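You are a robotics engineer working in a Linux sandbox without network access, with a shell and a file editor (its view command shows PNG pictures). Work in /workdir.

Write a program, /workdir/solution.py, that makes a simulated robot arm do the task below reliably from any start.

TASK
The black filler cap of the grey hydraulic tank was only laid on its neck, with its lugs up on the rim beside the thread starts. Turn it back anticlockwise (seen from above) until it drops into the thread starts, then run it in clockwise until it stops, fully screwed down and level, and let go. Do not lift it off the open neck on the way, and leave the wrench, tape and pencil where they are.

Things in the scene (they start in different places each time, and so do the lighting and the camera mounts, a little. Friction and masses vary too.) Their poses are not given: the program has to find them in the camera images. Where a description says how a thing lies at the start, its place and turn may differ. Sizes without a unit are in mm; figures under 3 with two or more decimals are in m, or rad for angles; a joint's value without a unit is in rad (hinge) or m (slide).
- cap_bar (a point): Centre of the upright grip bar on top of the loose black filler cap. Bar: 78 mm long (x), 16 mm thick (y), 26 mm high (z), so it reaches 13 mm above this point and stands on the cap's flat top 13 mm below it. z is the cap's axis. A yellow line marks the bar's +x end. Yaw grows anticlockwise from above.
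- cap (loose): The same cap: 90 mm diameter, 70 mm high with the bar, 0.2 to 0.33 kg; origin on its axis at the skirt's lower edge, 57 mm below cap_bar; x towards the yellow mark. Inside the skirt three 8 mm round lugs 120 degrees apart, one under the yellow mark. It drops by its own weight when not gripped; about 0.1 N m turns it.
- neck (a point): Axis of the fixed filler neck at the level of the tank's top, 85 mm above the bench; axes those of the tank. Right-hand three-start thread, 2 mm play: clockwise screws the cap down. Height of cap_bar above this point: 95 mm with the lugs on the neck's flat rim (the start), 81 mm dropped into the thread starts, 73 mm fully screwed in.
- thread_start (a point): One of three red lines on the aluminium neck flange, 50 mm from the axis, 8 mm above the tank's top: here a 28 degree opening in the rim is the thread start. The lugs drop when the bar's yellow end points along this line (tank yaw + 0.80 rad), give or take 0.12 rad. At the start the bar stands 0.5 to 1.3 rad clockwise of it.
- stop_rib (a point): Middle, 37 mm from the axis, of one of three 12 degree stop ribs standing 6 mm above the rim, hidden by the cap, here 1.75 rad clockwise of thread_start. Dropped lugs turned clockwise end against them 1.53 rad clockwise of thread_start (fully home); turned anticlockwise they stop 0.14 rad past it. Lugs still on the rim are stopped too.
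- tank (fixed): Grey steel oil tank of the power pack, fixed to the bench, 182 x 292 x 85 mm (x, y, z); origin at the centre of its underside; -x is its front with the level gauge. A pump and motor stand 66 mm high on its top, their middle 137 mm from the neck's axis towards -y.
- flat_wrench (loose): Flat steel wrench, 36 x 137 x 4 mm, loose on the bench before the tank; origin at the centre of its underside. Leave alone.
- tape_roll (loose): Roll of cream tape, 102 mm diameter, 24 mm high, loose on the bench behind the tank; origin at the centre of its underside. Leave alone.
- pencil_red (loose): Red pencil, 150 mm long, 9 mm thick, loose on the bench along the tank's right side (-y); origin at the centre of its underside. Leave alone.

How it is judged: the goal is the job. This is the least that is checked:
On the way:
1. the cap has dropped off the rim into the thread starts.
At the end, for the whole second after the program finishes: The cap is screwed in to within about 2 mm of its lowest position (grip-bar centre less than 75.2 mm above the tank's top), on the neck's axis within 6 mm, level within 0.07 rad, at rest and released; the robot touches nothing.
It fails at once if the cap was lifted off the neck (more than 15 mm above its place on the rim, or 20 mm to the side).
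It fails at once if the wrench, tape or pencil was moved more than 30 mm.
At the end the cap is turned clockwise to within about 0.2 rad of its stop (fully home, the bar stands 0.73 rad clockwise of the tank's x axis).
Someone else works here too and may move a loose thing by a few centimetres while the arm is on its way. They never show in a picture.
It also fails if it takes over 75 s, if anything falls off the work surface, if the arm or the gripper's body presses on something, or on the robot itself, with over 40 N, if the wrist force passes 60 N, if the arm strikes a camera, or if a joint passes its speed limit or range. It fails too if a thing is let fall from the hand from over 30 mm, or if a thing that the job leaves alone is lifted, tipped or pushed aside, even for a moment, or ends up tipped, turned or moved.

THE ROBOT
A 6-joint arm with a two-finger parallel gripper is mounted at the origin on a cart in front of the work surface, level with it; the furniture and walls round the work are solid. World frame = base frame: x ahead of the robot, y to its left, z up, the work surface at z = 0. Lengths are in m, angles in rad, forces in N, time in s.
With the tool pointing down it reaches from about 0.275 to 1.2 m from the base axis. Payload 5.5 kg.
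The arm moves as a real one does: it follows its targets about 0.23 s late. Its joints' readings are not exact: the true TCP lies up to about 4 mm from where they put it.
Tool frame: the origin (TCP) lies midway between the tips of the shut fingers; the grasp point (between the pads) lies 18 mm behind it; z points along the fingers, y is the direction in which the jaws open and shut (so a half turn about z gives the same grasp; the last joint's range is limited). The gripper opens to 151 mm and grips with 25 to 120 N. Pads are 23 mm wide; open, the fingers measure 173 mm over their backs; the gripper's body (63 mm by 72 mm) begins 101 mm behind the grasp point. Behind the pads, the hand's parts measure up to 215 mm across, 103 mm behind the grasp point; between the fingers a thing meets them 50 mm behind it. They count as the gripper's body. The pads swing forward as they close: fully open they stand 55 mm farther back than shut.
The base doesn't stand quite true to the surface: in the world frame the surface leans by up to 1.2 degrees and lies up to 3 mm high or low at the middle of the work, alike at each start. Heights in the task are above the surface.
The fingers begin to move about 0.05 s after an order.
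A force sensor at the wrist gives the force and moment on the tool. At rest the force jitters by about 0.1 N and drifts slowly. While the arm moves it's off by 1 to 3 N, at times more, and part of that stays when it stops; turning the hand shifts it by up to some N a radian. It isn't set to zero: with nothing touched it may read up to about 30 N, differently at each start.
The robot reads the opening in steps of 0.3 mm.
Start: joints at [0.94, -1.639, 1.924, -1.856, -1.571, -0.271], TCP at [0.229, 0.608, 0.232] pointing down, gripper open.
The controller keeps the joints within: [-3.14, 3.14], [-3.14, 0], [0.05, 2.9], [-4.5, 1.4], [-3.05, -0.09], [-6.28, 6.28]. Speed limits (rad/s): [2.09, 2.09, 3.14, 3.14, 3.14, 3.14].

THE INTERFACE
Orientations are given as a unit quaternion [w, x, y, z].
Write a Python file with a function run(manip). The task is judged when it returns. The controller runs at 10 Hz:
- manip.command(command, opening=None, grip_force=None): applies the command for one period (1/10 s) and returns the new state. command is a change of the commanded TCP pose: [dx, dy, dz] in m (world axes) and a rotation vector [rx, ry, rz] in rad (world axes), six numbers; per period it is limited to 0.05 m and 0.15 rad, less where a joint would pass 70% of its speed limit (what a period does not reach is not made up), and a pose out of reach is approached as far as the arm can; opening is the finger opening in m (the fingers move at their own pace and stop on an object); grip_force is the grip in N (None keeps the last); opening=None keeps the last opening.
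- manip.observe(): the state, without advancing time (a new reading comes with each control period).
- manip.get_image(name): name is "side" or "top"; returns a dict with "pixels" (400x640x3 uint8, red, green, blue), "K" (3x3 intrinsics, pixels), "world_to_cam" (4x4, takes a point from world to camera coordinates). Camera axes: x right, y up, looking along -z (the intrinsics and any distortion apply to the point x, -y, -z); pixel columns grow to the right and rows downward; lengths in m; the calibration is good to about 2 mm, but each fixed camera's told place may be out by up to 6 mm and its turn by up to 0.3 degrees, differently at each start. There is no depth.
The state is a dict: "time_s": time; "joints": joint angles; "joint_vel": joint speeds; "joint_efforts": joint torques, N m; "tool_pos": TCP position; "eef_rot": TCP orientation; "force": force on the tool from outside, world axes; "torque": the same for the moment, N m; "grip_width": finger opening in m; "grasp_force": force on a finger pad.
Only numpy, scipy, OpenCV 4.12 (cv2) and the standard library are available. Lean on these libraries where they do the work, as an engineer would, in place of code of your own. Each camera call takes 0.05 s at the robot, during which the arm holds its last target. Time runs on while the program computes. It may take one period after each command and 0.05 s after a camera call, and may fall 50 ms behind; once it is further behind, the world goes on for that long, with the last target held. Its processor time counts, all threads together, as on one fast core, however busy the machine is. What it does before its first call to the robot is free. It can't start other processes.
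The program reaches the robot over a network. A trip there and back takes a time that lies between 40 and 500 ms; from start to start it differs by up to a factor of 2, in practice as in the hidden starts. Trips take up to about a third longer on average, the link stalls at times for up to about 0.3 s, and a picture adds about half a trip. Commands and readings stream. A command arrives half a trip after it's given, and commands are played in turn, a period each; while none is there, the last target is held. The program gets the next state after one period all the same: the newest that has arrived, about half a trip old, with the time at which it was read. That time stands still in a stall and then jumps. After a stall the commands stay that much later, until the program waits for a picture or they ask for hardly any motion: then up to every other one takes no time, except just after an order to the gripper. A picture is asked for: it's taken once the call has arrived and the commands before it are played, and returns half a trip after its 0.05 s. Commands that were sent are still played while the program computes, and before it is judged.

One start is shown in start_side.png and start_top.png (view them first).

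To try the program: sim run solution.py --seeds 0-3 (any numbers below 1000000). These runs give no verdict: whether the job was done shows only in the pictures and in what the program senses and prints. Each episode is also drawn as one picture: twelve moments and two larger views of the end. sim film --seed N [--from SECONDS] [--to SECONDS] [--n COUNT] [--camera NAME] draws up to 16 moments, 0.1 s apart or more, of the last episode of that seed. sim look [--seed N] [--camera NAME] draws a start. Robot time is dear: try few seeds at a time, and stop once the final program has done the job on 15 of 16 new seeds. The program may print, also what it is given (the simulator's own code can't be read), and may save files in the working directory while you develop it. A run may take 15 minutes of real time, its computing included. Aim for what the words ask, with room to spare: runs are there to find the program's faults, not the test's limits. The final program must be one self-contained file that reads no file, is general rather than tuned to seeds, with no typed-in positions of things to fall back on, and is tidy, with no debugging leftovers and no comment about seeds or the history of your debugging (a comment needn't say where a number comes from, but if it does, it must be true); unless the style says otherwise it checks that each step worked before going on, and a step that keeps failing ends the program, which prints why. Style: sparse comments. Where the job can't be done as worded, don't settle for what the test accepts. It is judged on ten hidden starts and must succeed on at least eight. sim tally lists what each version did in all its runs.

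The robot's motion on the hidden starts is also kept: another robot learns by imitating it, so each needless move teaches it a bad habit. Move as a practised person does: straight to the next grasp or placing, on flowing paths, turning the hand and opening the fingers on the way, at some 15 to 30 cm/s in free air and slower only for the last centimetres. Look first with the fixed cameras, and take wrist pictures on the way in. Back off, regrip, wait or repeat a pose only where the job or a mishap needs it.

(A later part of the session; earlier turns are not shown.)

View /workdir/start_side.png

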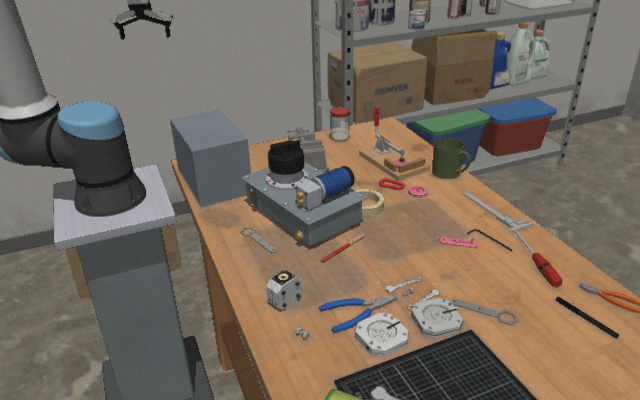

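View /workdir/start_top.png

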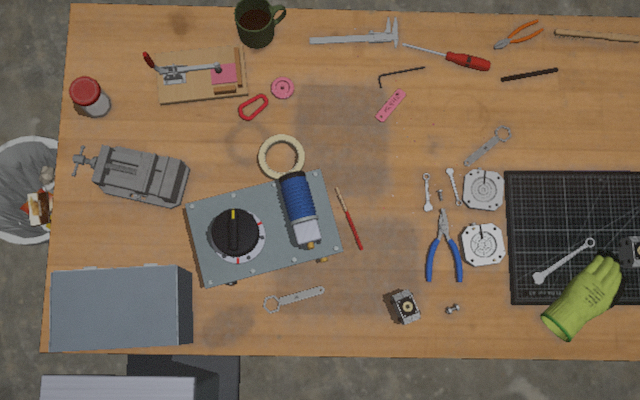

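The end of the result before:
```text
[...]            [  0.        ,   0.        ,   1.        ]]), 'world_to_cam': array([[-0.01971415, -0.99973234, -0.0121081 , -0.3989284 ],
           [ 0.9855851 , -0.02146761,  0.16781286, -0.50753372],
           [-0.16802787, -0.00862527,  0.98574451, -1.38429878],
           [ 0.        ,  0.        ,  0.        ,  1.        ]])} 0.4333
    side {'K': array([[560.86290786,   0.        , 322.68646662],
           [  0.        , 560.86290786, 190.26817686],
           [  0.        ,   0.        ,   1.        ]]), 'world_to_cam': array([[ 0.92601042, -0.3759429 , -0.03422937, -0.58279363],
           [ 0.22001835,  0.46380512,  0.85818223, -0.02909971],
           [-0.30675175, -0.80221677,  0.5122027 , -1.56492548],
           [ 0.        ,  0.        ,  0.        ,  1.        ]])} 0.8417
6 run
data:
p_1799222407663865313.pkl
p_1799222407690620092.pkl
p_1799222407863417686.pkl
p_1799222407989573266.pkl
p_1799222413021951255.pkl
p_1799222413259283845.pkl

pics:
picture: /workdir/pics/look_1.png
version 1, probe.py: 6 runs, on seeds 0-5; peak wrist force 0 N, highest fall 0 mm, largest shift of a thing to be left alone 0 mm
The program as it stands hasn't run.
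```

```bash
cd /workdir; cat > v.py <<'E'
import pickle,glob,cv2,numpy as np
fs=sorted(glob.glob('data/p_*.pkl'))
T=[];S=[];F=[]
for f in fs:
    d=pickle.load(open(f,'rb'))
    print(d['top'].keys(), d['s']['force'], np.linalg.inv(d['top']['world_to_cam'])[:3,3], np.linalg.inv(d['side']['world_to_cam'])[:3,3])
    t=d['top']['pixels'][...,::-1];s=d['side']['pixels'][...,::-1]
    F.append(t)
    T.append(cv2.resize(t[150:310,160:370],None,fx=3,fy=3,interpolation=cv2.INTER_CUBIC))
    S.append(cv2.resize(s[110:270,200:410],None,fx=3,fy=3,interpolation=cv2.INTER_CUBIC))
g=lambda L:np.vstack([np.hstack(L[:3]),np.hstack(L[3:6])])
cv2.imwrite('t.png',g(T));cv2.imwrite('s.png',g(S));cv2.imwrite('f.png',g(F))
E
python3 v.py; ls pics
```

View /workdir/t.png

View /workdir/s.png

View /workdir/f.png

```text
dict_keys(['pixels', 'K', 'world_to_cam']) [ 3.57937035 -0.03728154  0.28956019] [ 0.2846282  -0.42795966  1.44169553] [ 0.03718291 -1.45840507  0.81287755]
dict_keys(['pixels', 'K', 'world_to_cam']) [ -0.2930903   -2.78547944 -10.93398261] [ 0.26944179 -0.42760121  1.44697151] [ 0.06026949 -1.45598985  0.81592828]
dict_keys(['pixels', 'K', 'world_to_cam']) [  3.92763561   7.61254377 -12.75506928] [ 0.28309321 -0.40906791  1.42265608] [ 0.03738421 -1.4556917   0.79792196]
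dict_keys(['pixels', 'K', 'world_to_cam']) [ 1.15121268 -7.21189413 -3.28784309] [ 0.28281328 -0.41969903  1.41803615] [ 0.05525183 -1.45100222  0.82096908]
dict_keys(['pixels', 'K', 'world_to_cam']) [-8.88228846 -0.72207467 -2.69872757] [ 0.28496107 -0.42144753  1.41458399] [ 0.04427683 -1.44974016  0.82168316]
dict_keys(['pixels', 'K', 'world_to_cam']) [ 1.76846702 -8.96350403 -1.74306898] [ 0.25975236 -0.42165711  1.44490534] [ 0.06603181 -1.46101     0.80658325]
look_1.png
```

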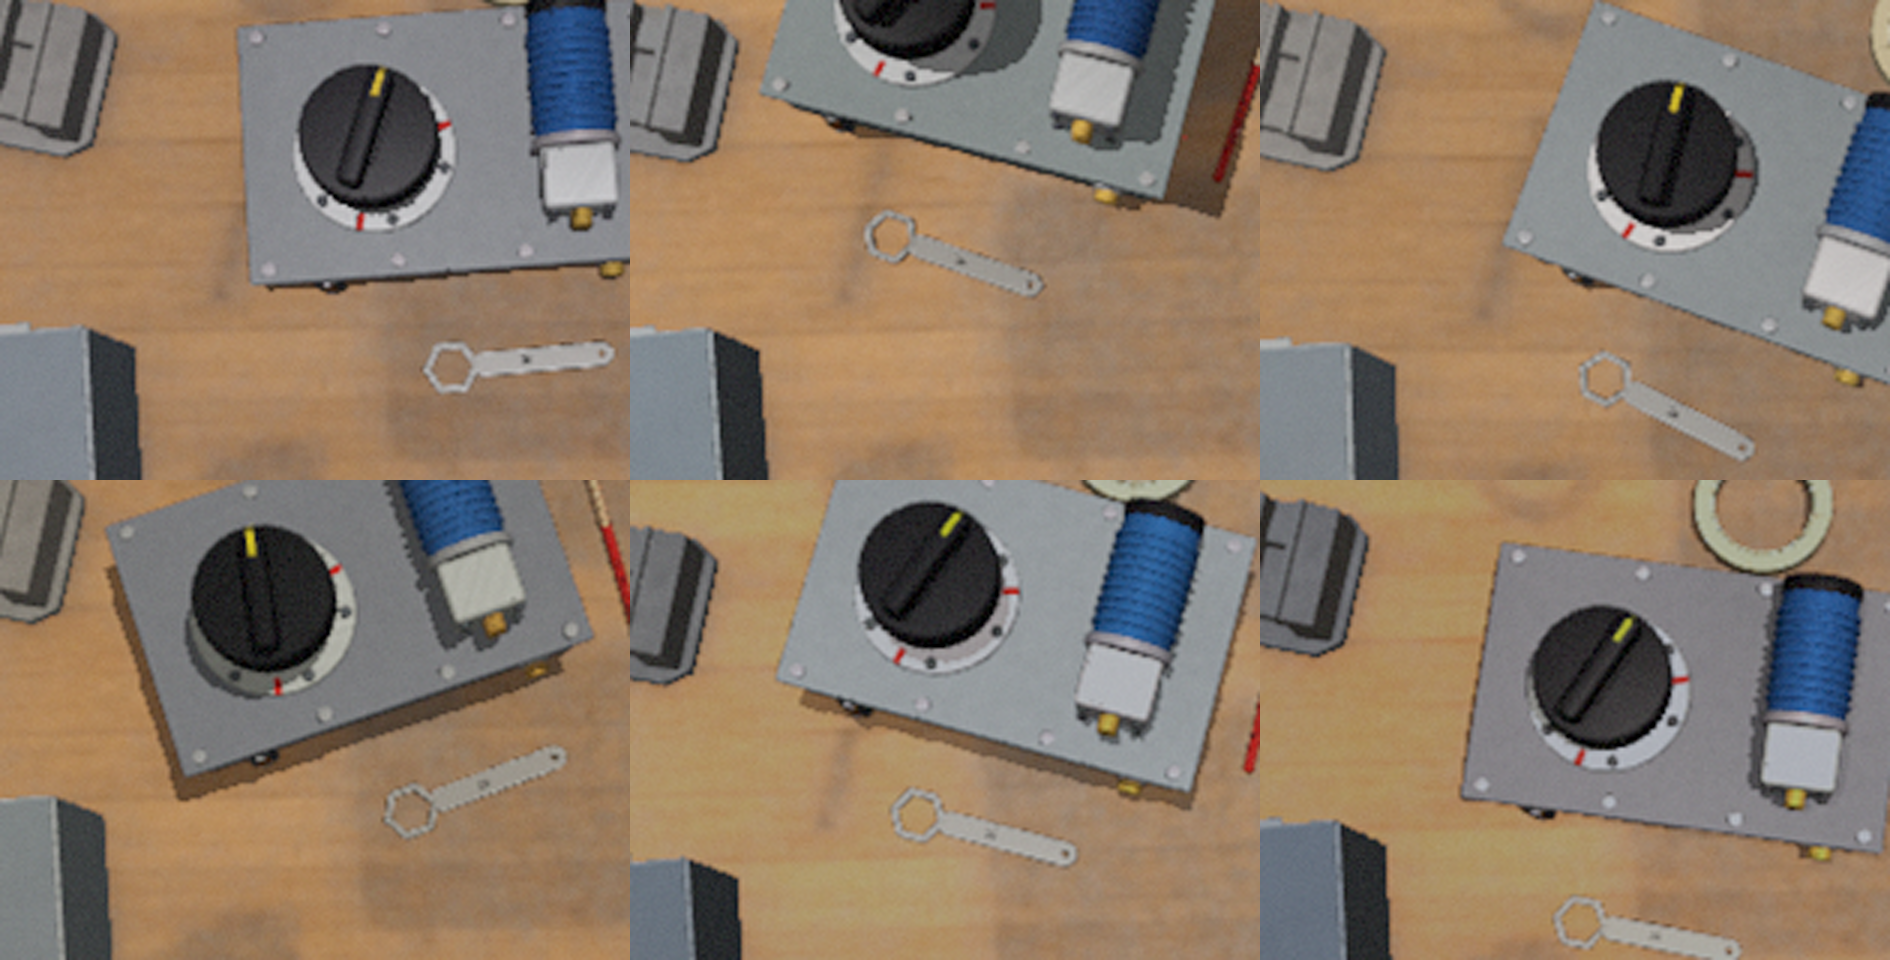

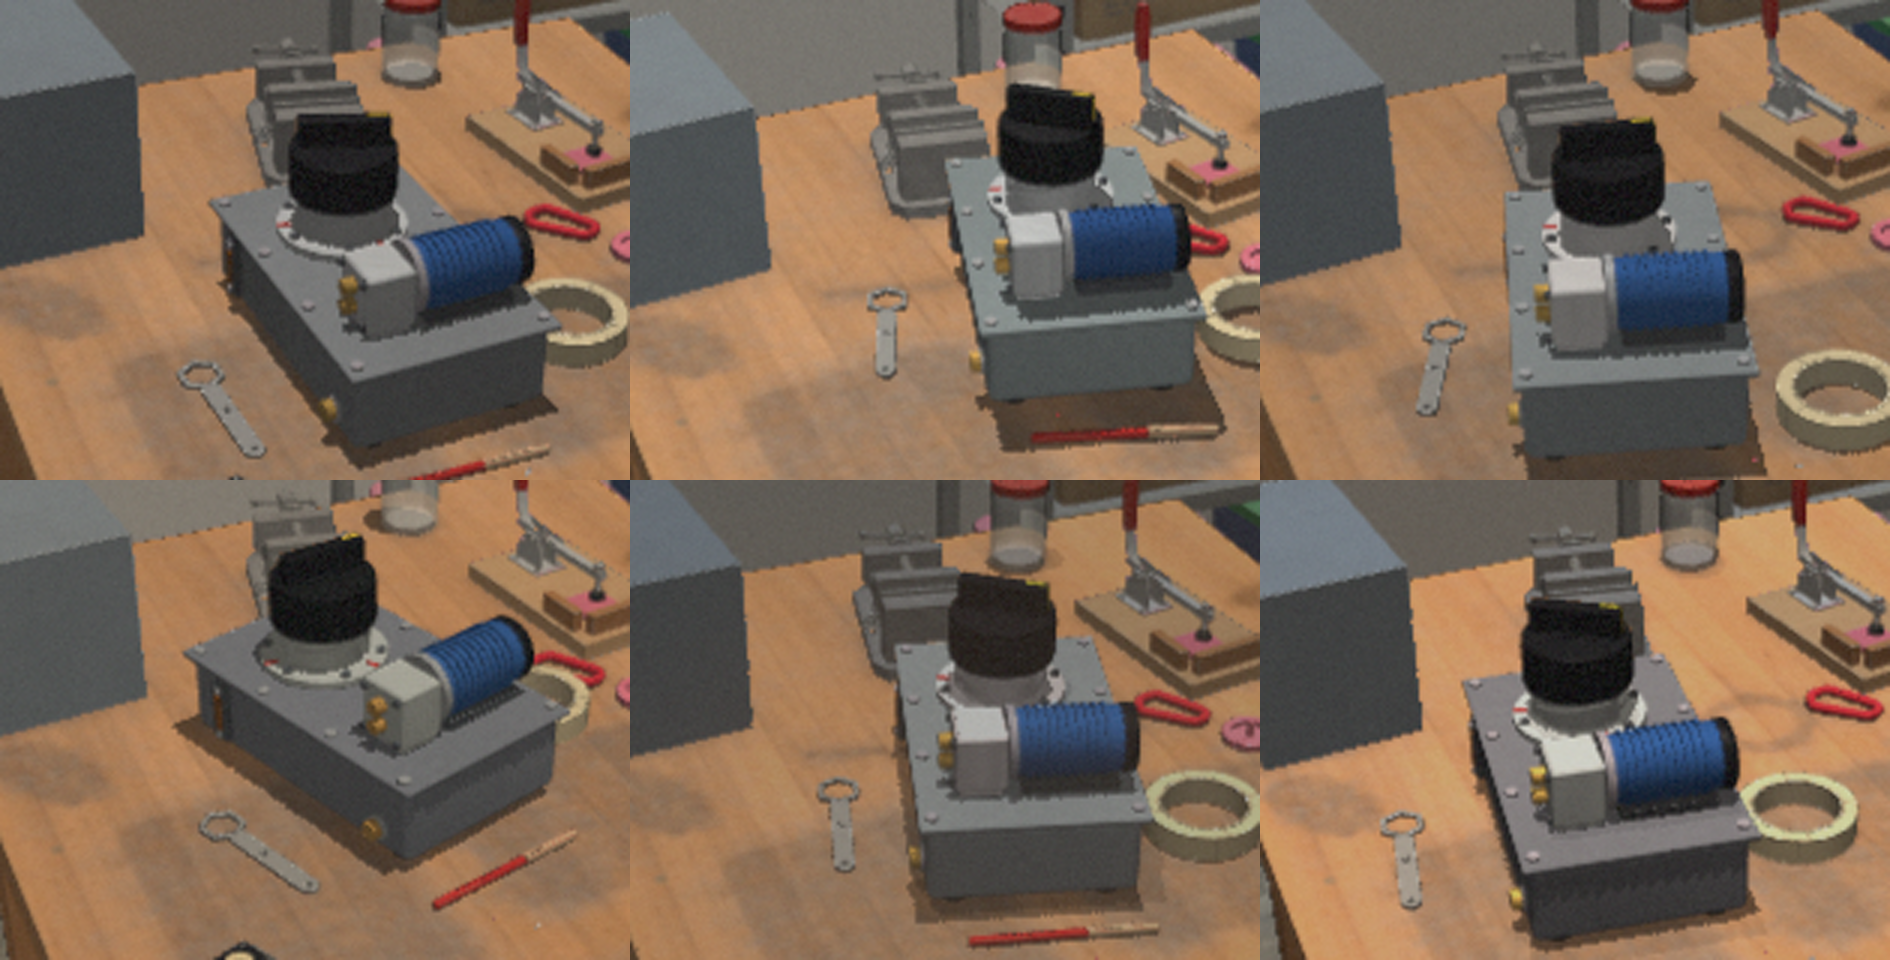

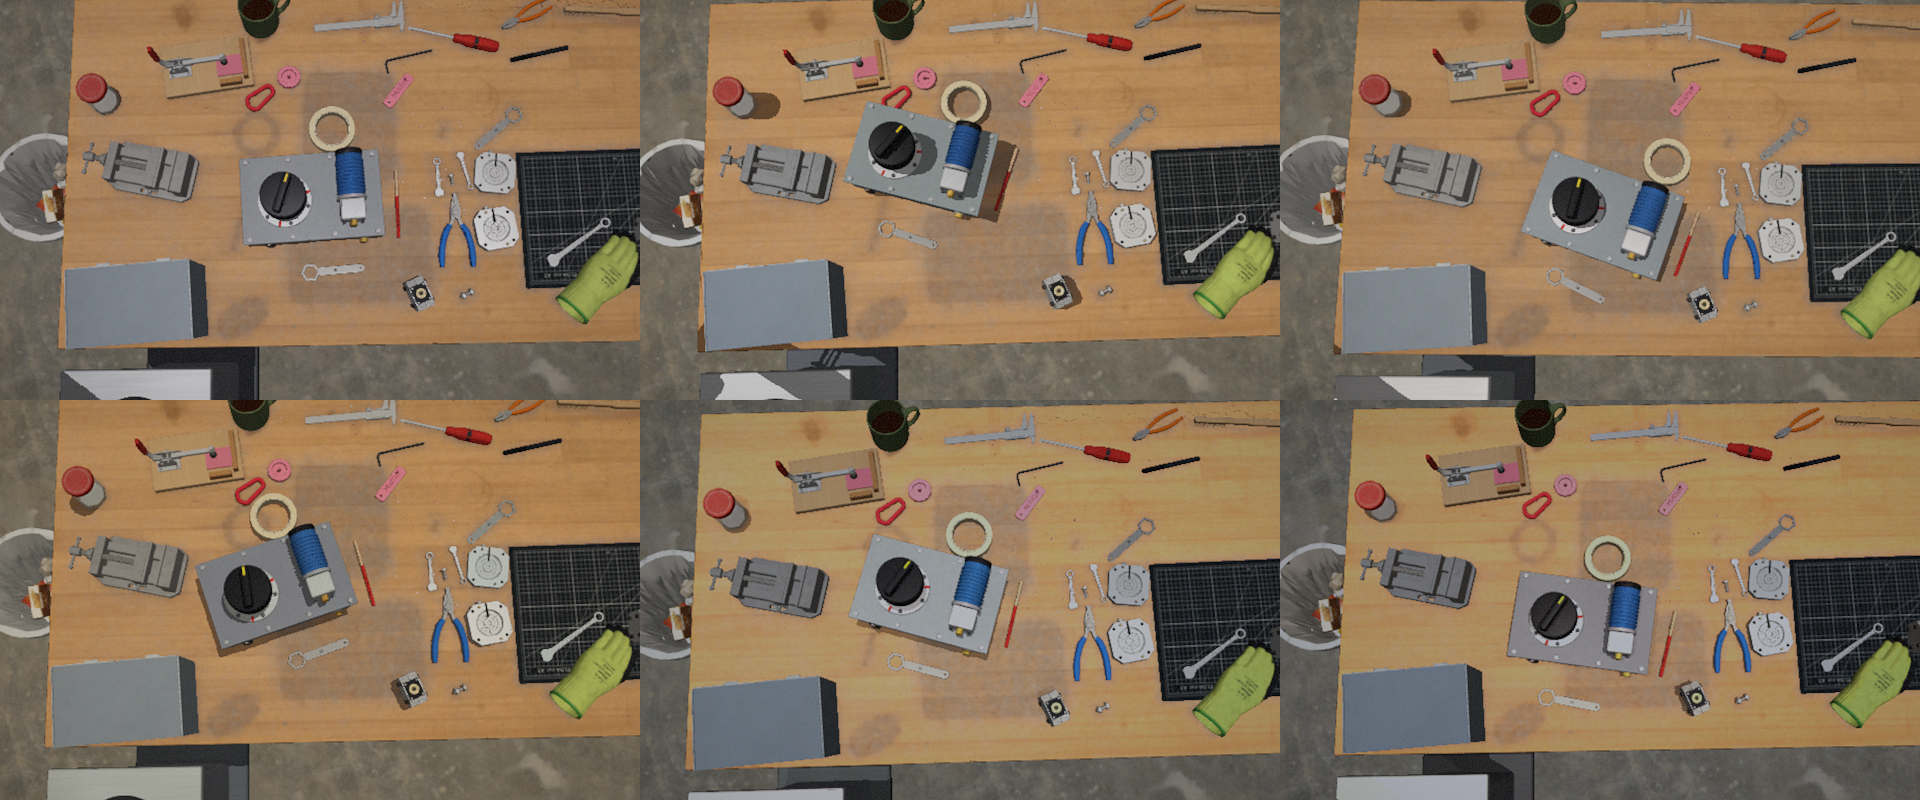

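```bash
cd /workdir; cat > per.py <<'E'
import cv2, numpy as np
from scipy.ndimage import map_coordinates
from scipy.optimize import least_squares
TANK_TOP=0.085; BAR_Z=TANK_TOP+0.095; CAP_R=0.045
class View:
    def __init__(s,im):
        s.rgb=im['pixels'].astype(np.float32); s.K=np.asarray(im['K']); T=np.asarray(im['world_to_cam'])
        s.P=s.K@np.diag([1,-1,-1])@T[:3]; s.eye=np.linalg.inv(T)[:3,3]
    def project(s,p):
        h=np.asarray(p)@s.P[:,:3].T+s.P[:,3]; return h[...,:2]/h[...,2:]
    def on_plane(s,uv,z):
        d=np.linalg.solve(s.P[:,:3],[*uv,1.]); return s.eye+d*(z-s.eye[2])/d[2]
E
cat > v2.py <<'E'
import pickle,glob
from per import *
fs=sorted(glob.glob('data/p_*.pkl'));R=[]
for f in fs:
    d=pickle.load(open(f,'rb')); t=View(d['top']); s=View(d['side'])
    r,g,b=np.moveaxis(t.rgb,2,0); v=t.rgb.max(2)
    dark=(v<60).astype(np.float32)
    y=(np.minimum(r,g)-b>70)&(abs(r-g)<0.2*r)&(cv2.blur(dark,(15,15))>0.4)
    yy,xx=np.nonzero(y); uv=(np.median(xx),np.median(yy)); p=t.on_plane(uv,0.193); print(p,len(xx),t.rgb[yy,xx].max(0))
    p=p-[0.03,0,0.04]
    row=[]
    for w in (t,s):
        u=w.project(p).astype(int); row.append(cv2.resize(w.rgb[u[1]-38:u[1]+42,u[0]-40:u[0]+40,::-1],None,fx=8,fy=8,interpolation=cv2.INTER_NEAREST))
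    R.append(np.vstack(row))
    print([t.on_plane(u,0.15).round(3) for u in [(190,262),(195,335)]])
cv2.imwrite('t.png',255*(np.hstack(R[1:4])/255)**0.6)
E
python3 v2.py
```

View /workdir/t.png

```text
[ 0.52189671 -0.33813529  0.193     ] 20 [212. 187.  63.]
[array([ 0.366, -0.149,  0.15 ]), array([ 0.226, -0.161,  0.15 ])]
[ 0.62387419 -0.28929658  0.193     ] 23 [208. 184.  41.]
[array([ 0.372, -0.145,  0.15 ]), array([ 0.231, -0.155,  0.15 ])]
[ 0.528161   -0.34985915  0.193     ] 24 [216. 195.  47.]
[array([ 0.381, -0.142,  0.15 ]), array([ 0.243, -0.156,  0.15 ])]
[ 0.51885173 -0.26673135  0.193     ] 35 [215. 199.  77.]
[array([ 0.355, -0.158,  0.15 ]), array([ 0.217, -0.168,  0.15 ])]
[ 0.56982561 -0.31385257  0.193     ] 24 [185. 189.  45.]
[array([ 0.393, -0.161,  0.15 ]), array([ 0.256, -0.171,  0.15 ])]
[ 0.48727703 -0.33239294  0.193     ] 22 [178. 182.  65.]
[array([ 0.375, -0.15 ,  0.15 ]), array([ 0.234, -0.162,  0.15 ])]
[ WARN:0@0.553] global loadsave.cpp:1063 imwrite_ Unsupported depth image for selected encoder is fallbacked to CV_8U.
```

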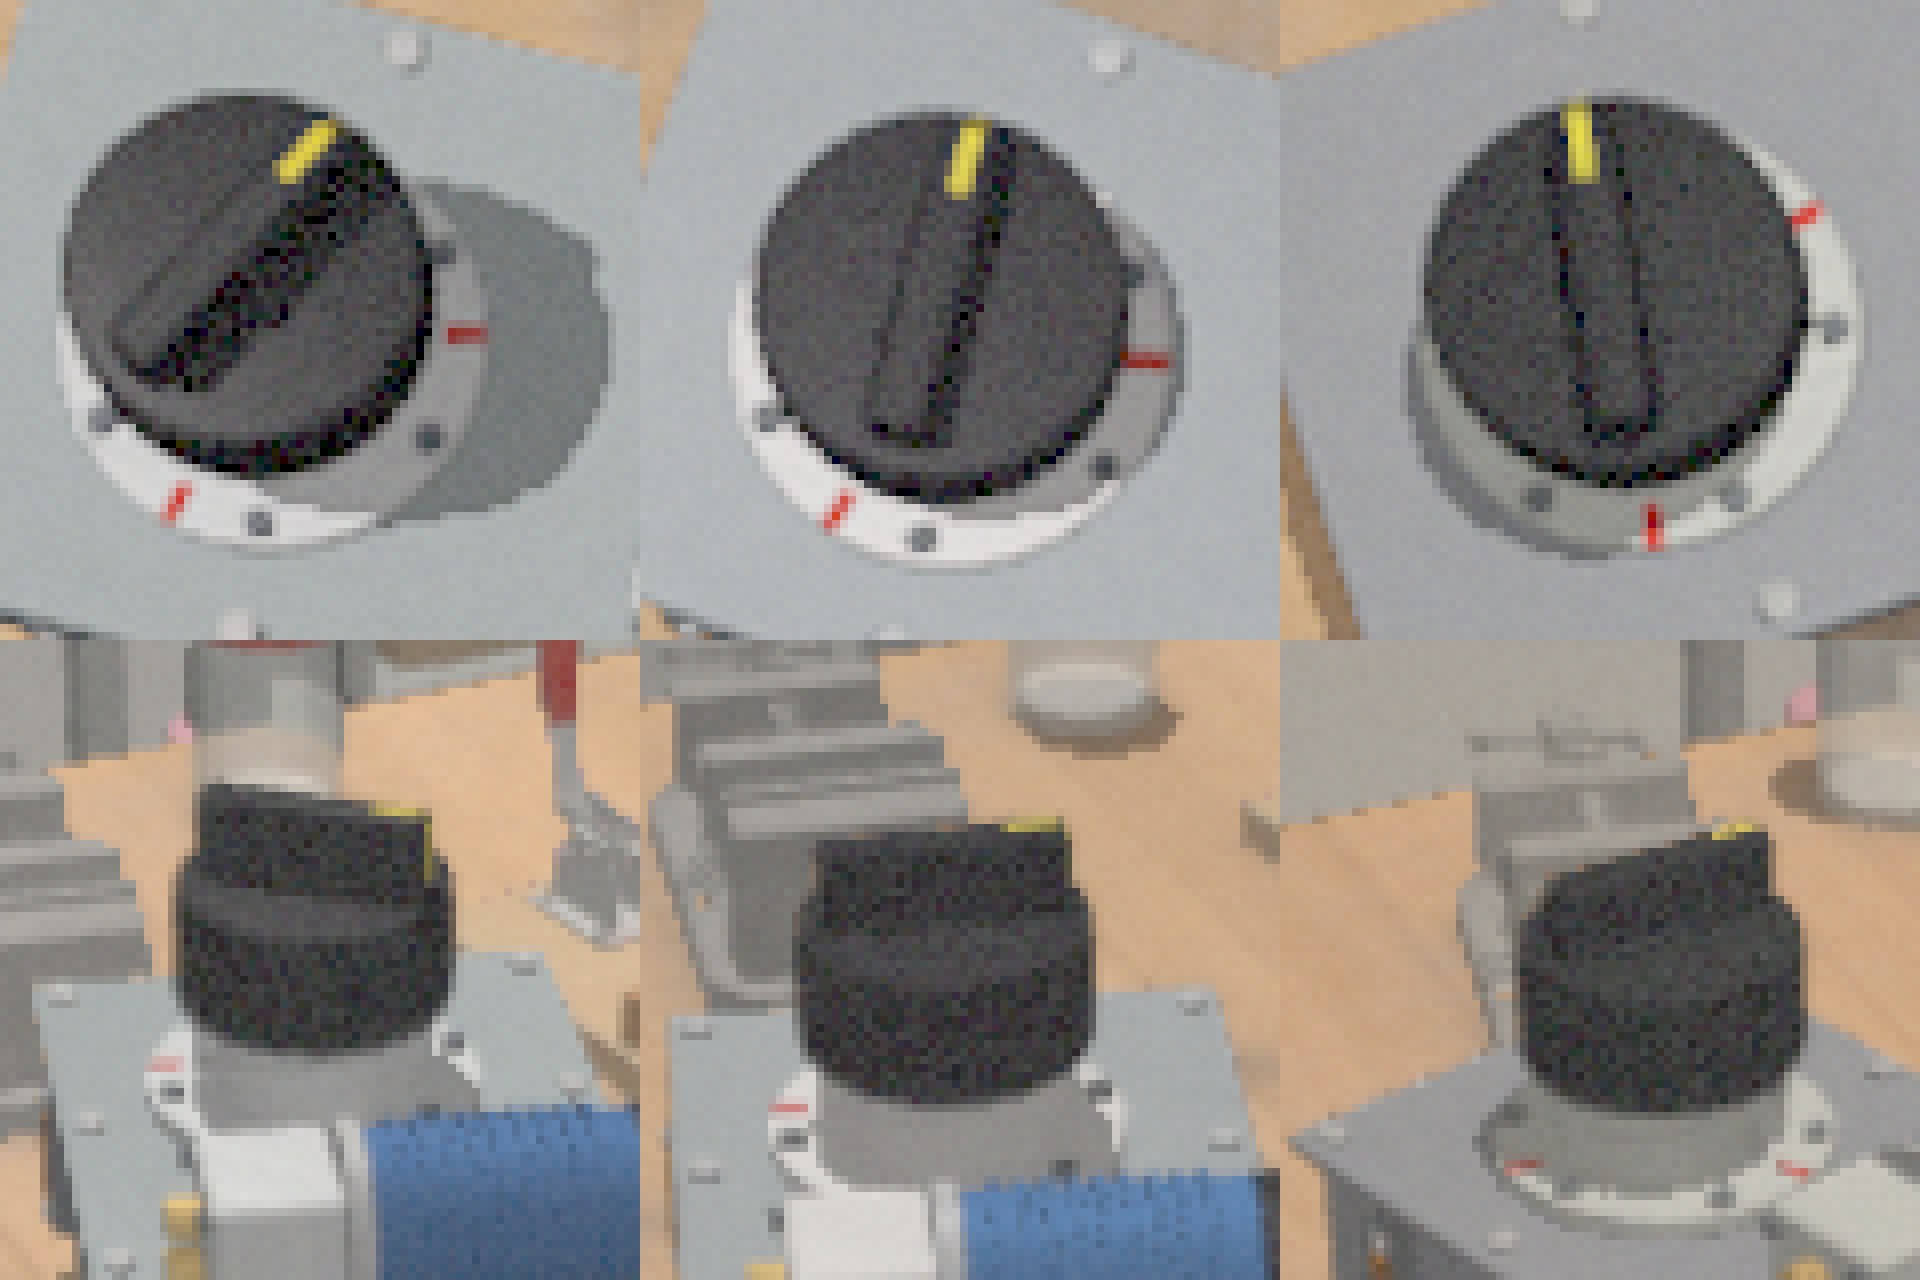

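```bash
cd /workdir; cat > per.py <<'E'
import cv2
import numpy as np
from scipy.ndimage import map_coordinates
from scipy.optimize import least_squares

TANK_TOP = 0.085
BAR_ON_RIM, BAR_DROPPED, BAR_HOME = 0.095, 0.081, 0.073
BAR_HALF_HEIGHT, BAR_THICKNESS = 0.013, 0.016
CAP_RADIUS, SKIRT_DEPTH = 0.045, 0.057
MARK_RADIUS, MARK_HEIGHT = 0.050, 0.008
HOME_ANGLE = 1.53
THIRD = 2 * np.pi / 3


class Failure(Exception):
    pass


def wrap(angle, period=2 * np.pi):
    return (angle + period / 2) % period - period / 2


def ring(radius, angles):
    return radius * np.stack([np.cos(angles), np.sin(angles), np.zeros_like(angles)], -1)


class View:
    def __init__(self, image):
        self.rgb = image["pixels"].astype(np.float32)
        self.grey = self.rgb.mean(2)
        pose = np.asarray(image["world_to_cam"])
        self.matrix = np.asarray(image["K"]) @ np.diag([1, -1, -1]) @ pose[:3]
        self.eye = np.linalg.inv(pose)[:3, 3]

    def project(self, points):
        h = points @ self.matrix[:, :3].T + self.matrix[:, 3]
        return h[..., :2] / h[..., 2:]

    def ray(self, pixels):
        pixels = np.asarray(pixels, float)
        return np.concatenate([pixels, np.ones_like(pixels[..., :1])], -1) @ np.linalg.inv(self.matrix[:, :3]).T

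    def on_plane(self, pixels, z):
        ray = self.ray(pixels)
        return self.eye + ray * (z - self.eye[2]) / ray[..., 2:]


def sample(channel, pixels):
    return map_coordinates(channel, [pixels[..., 1], pixels[..., 0]], order=1, mode="nearest")


def cap_outline(view, bar, normals):
    """Image points where the cap's cylinder reaches farthest along each normal."""
    circle = bar + ring(CAP_RADIUS, np.linspace(0, 2 * np.pi, 180, endpoint=False))
    points = view.project(np.vstack([circle - [0, 0, BAR_HALF_HEIGHT], circle - [0, 0, SKIRT_DEPTH]]))
    return points[np.argmax(points @ normals.T, 0)]


def fit_cap(view, bar, normal_angles, reaches):
    """Slide the cap across the line of sight onto its outline; also returns the share of edges that agree."""
    normals = ring(1.0, normal_angles)[:, :2]
    across = np.linalg.svd((bar - view.eye)[None])[2][1:]
    for reach in reaches:
        outline = cap_outline(view, bar, normals)
        steps = np.arange(-reach, reach + 0.01, 0.25)
        profiles = sample(view.grey, outline[:, None] + steps[:, None] * normals[:, None])
        rise = cv2.GaussianBlur(np.gradient(profiles, axis=1), (9, 1), 2.0)
        contrast = rise / (profiles + 20)
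        near = np.abs(steps - steps[np.argmax(contrast, 1), None]) <= 1.75
        weight = np.maximum(rise, 1e-6) ** 2 * near
        offsets = weight @ steps / weight.sum(1)
        per_metre = normals @ (view.project(bar + 1e-3 * across) - view.project(bar)).T / 1e-3
        fit = least_squares(lambda d: per_metre @ d - offsets, np.zeros(2), loss="soft_l1", f_scale=0.2, x_scale=1e-3)
        bar = bar + fit.x @ across
    return bar, np.mean(np.abs(fit.fun) < 1.0)


def find_cap(top):
    """Bar centre and yaw: a yellow line on a black disc."""
    z = TANK_TOP + BAR_ON_RIM
    red, green, blue = np.moveaxis(top.rgb, 2, 0)
    yellowness = np.minimum(red, green) - blue - np.abs(red - green)
    dark = (top.rgb.max(2) < 0.45 * np.median(top.rgb.max(2))).astype(np.float32)
    middle = top.on_plane(np.array(top.grey.shape[::-1]) / 2, z)
    radius = np.linalg.norm(top.project(middle + [0, CAP_RADIUS, 0]) - top.project(middle))
    span = np.arange(-int(1.4 * radius), int(1.4 * radius) + 1)
    distance = np.hypot(*np.meshgrid(span, span)) / radius
    disc, halo = distance < 0.95, (distance > 1.15) & (distance < 1.4)
    score = cv2.filter2D(dark, -1, disc / disc.sum() - halo / halo.sum())
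    score *= cv2.dilate((yellowness > 60).astype(np.uint8), disc.astype(np.uint8))
    _, best, _, pixel = cv2.minMaxLoc(score)
    if best < 0.5:
        raise Failure("no black cap with a yellow line in the top view")
    bar = top.on_plane(pixel, z - (BAR_HALF_HEIGHT + SKIRT_DEPTH) / 2) + [0, 0, (BAR_HALF_HEIGHT + SKIRT_DEPTH) / 2]
    bar, agreement = fit_cap(top, bar, np.linspace(0, 2 * np.pi, 72, endpoint=False), (5, 3, 3))
    if agreement < 0.6:
        raise Failure("the cap's outline does not fit in the top view")
    bar = top.on_plane(top.project(bar), z)
    angles = np.arange(-np.pi, np.pi, 0.01)
    spokes = bar + [0, 0, BAR_HALF_HEIGHT] + np.stack([ring(r, angles) for r in np.linspace(0.022, 0.036, 8)])
    return bar, peak_angle(angles, sample(yellowness, top.project(spokes)).mean(0), 30, "yellow line")


def peak_angle(angles, profile, least, name):
    profile = profile - np.median(profile)
    if profile.max() < least:
        raise Failure(f"the {name} cannot be made out")
    offsets = wrap(angles - angles[np.argmax(profile)], len(angles) * (angles[1] - angles[0]))
    weights = np.maximum(profile - 0.3 * profile.max(), 0) * (np.abs(offsets) < 0.2)
    return angles[np.argmax(profile)] + np.average(offsets, weights=weights)


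def find_thread_start(top, bar, bar_yaw):
    """Yaw of the first red line anticlockwise of the bar."""
    red, green, blue = np.moveaxis(top.rgb, 2, 0)
    redness = np.maximum(red - np.maximum(green, blue), 0)
    angles = bar_yaw + np.linspace(0, THIRD, 210, endpoint=False)
    flange = np.array([*bar[:2], TANK_TOP + MARK_HEIGHT])
    spokes = flange + np.stack([ring(MARK_RADIUS + dr, angles + k * THIRD)
                                for k in range(3) for dr in np.linspace(-0.003, 0.003, 4)])
    v=sample(redness, top.project(spokes)).reshape(3,4,-1).mean(1)
    print('  ',[(round(angles[a.argmax()],3),int(a.max())) for a in v])
    return peak_angle(angles, sample(redness, top.project(spokes)).mean(0), 8, "red line")
E
cat > v3.py <<'E'
import pickle,glob,time
from per import *
np.set_printoptions(precision=4,suppress=True)
fs=sorted(glob.glob('data/p_*.pkl'));R=[]
for f in fs:
    d=pickle.load(open(f,'rb')); t0=time.process_time();t=View(d['top']); s=View(d['side'])
    bar,yaw=find_cap(t); ts=find_thread_start(t,bar,yaw)
    na=np.linspace(-0.2,np.pi+0.2,40)
    b2,ag=fit_cap(s,bar,na,(8,4,3))
    print(bar,round(yaw,3),round(ts,3),round(ts-yaw,3),(b2-bar)*1e3,ag,'side@z',(s.on_plane(s.project(b2),.18)-bar)*1e3,time.process_time()-t0)
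    row=[]
    for w,b in ((t,bar),(s,b2)):
        u=w.project(b-[0,0,.03]).astype(int)-40; im=cv2.resize(w.rgb[u[1]:u[1]+80,u[0]:u[0]+80,::-1],None,fx=4,fy=4,interpolation=cv2.INTER_NEAREST).astype(np.uint8)
        for p in list(cap_outline(w,b,ring(1,np.linspace(0,6.28,40))[:,:2]))+[w.project(b+[0,0,.013]+ring(r,np.array(yaw))) for r in (-.039,0,.039)]:
            cv2.circle(im,tuple(((p-u+.5)*4).astype(int).tolist()),1,(0,255,0),-1)
        row.append(im)
    R.append(np.vstack(row))
cv2.imwrite('t.png',np.hstack(R))
E
python3 v3.py
```

View /workdir/t.png

```text
   [(np.float64(-0.047), 24), (np.float64(0.83), 134), (np.float64(0.87), 131)]
[ 0.4944 -0.3303  0.18  ] -0.297 0.849 1.145 [ 1.6546 -1.1463 -0.8476] 0.95 side@z [ 1.0408 -2.6536  0.    ] 0.07551838799999999
   [(np.float64(-0.167), 23), (np.float64(0.501), 125), (np.float64(0.511), 77)]
[ 0.6037 -0.2691  0.18  ] -0.745 0.501 1.247 [-4.0356  4.1464  4.2904] 1.0 side@z [-0.372  12.2366  0.    ] 0.06497052500000011
   [(np.float64(-0.074), 20), (np.float64(0.455), 125), (np.float64(0.435), 77)]
[ 0.5002 -0.3428  0.18  ] -0.263 0.448 0.712 [-6.1656  1.4401 -2.0243] 1.0 side@z [-7.6567 -2.1986  0.    ] 0.06780281599999993
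   [(np.float64(0.307), 15), (np.float64(1.085), 121), (np.float64(1.125), 132)]
[ 0.4934 -0.2684  0.18  ] 0.117 1.106 0.989 [ 9.1755 -5.9014 -4.6169] 1.0 side@z [  5.9767 -14.3167   0.    ] 0.06482138400000004
   [(np.float64(-0.467), 1), (np.float64(0.48), 119), (np.float64(0.48), 132)]
[ 0.5461 -0.297   0.18  ] -0.647 0.488 1.134 [ 3.082  -1.9857 -1.157 ] 1.0 side@z [ 2.1733 -4.0569  0.    ] 0.06477546500000009
   [(np.float64(0.806), 3), (np.float64(0.636), 116), (np.float64(0.646), 124)]
[ 0.4636 -0.3145  0.18  ] -0.62 0.638 1.258 [-1.8155  2.7359  3.8539] 0.975 side@z [0.6339 9.8479 0.    ] 0.06193398399999994
```

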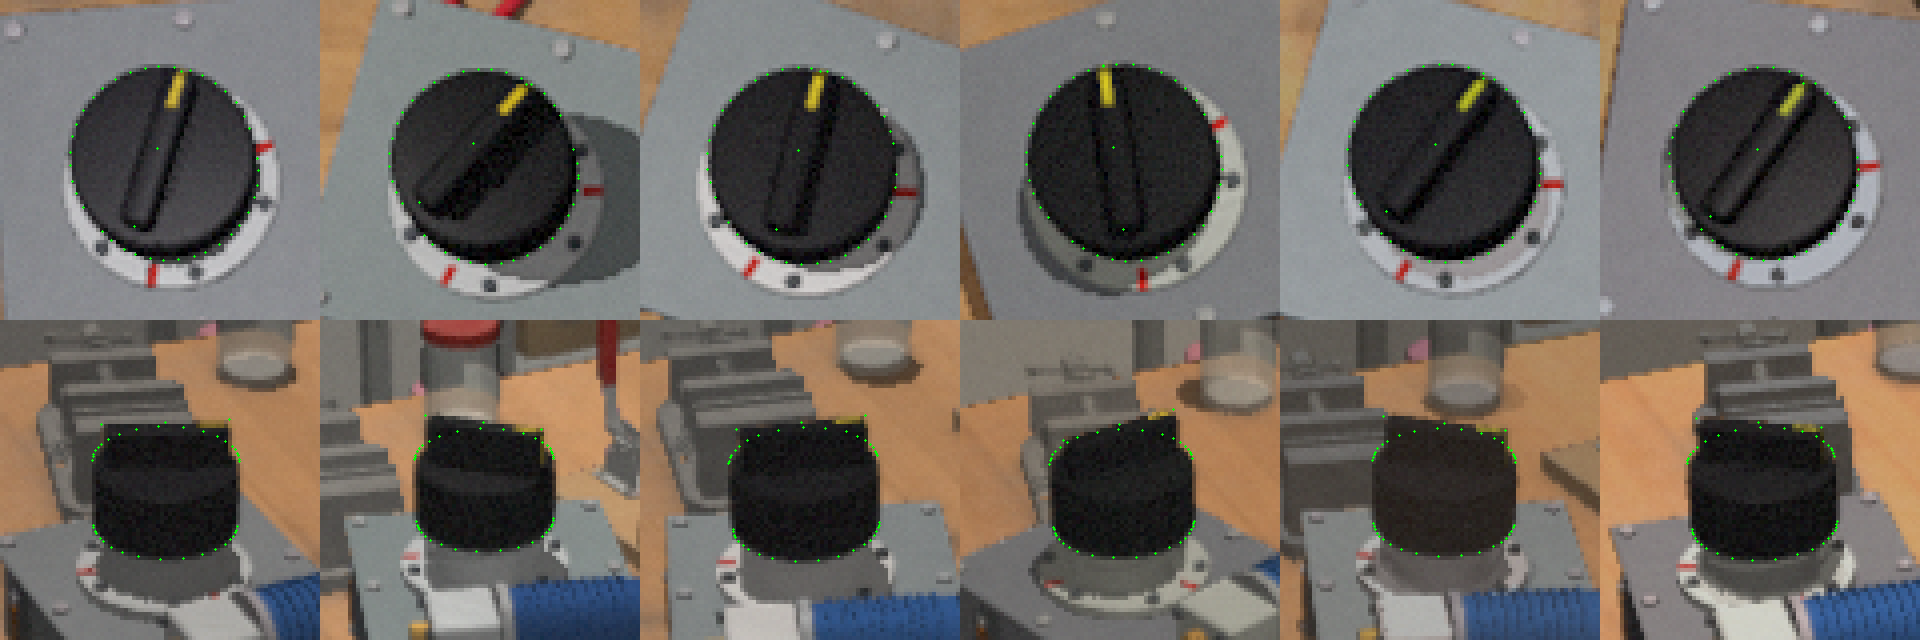

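```bash
cd /workdir; sed -i '/^    v=sample/d;/^    print/d' per.py; cp per.py e1.py; cat >> e1.py <<'E'

import pickle,time
from scipy.spatial.transform import Rotation as Rot
def run(m):
    np.set_printoptions(precision=2,suppress=True,linewidth=200)
    D={'im':[],'log':[]}
    def snap():
        D['im'].append((m.get_image('top'),m.get_image('side'),m.observe()))
    s=m.observe(); snap()
    t,sd=View(D['im'][0][0]),View(D['im'][0][1])
    bar,yaw=find_cap(t); ts=find_thread_start(t,bar,yaw)
    b2,_=fit_cap(sd,bar,np.linspace(-0.2,np.pi+0.2,40),(8,4,3))
    bar[:2]=(bar[:2]+b2[:2])/2
    print(bar*1e3,yaw,ts)
    def yw(s):
        q=s['eef_rot']; return 2*np.arctan2(q[2],q[1])
    cur=np.array([*s['tool_pos'],yw(s)]); F0=np.zeros(3);T0=np.zeros(3)
    def step(p,op=None,pr=False):
        nonlocal cur
        d=p-cur; s=m.command([*d[:3],0,0,d[3]],op,25); cur=p.copy(); D['log'].append((cur,s))
        if pr: print('%.2f'%s['time_s'],(cur[:3]-bar)*1e3,(s['tool_pos']-bar)*1e3,'%.3f'%wrap(yw(s)-cur[3]),s['force']-F0,s['torque']-T0,'%.1f %.1f'%(s['grip_width']*1e3,s['grasp_force']))
        return s
    def go(p,n,op=None,arch=0,pr=False):
        a=cur.copy()
        for i in range(1,n+1):
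            u=i/n; u=u*u*(3-2*u); s=step(a+(p-a)*u+[0,0,arch*np.sin(np.pi*u),0],op,pr)
        return s
    go(np.array([*bar[:2],bar[2]+.04,yaw]),45,0.05,0.06); go(cur,6); snap()
    go(np.array([*bar[:2],bar[2]-.004,yaw]),10,pr=True); s=go(cur,8,pr=True); snap()
    F0=s['force'];T0=s['torque']
    for w in np.arange(0.048,0.008,-0.002): step(cur,w,True)
    s=go(cur,8,pr=True); snap()
    for ax in (0,1,2):
      for sg in ((1,-1) if ax<2 else (-1,)):
        print('probe',ax,sg); a=cur.copy(); f=s['force']
        for i in range(30):
            p=cur.copy(); p[ax]+=sg*0.0003; s=step(p,pr=True)
            if -sg*(s['force']-F0)[ax]>8:break
        go(cur,5,pr=True); go(a,5); s=go(cur,5)
    go(cur,8,0.05); go(cur+[0,0,.05,0],8)
    pickle.dump(D,open('data/e1_%d.pkl'%time.time_ns(),'wb'))
E
sim run e1.py --seeds 0; ls pics
```

```text
seed 0: stopped at 5.11 s: the arm or the gripper's body pressed on something with over 40 N (arm upper on parts_cabinet_c8) (5.11 s, 0.06 s of it while the program computed)
  peaks (forces smoothed over 0.04 s; joint_speed as a share of its limit): {'wrist_N': 0.86, 'joint_speed': 0.42}
  printed:
    [ 497.13 -342.05  180.  ] -0.26345572905841386 0.4480930179342838
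seed 0 drawn, picture: /workdir/pics/film_7_0.png
1 run
film_7_0.png
look_1.png
```

View /workdir/pics/film_7_0.png

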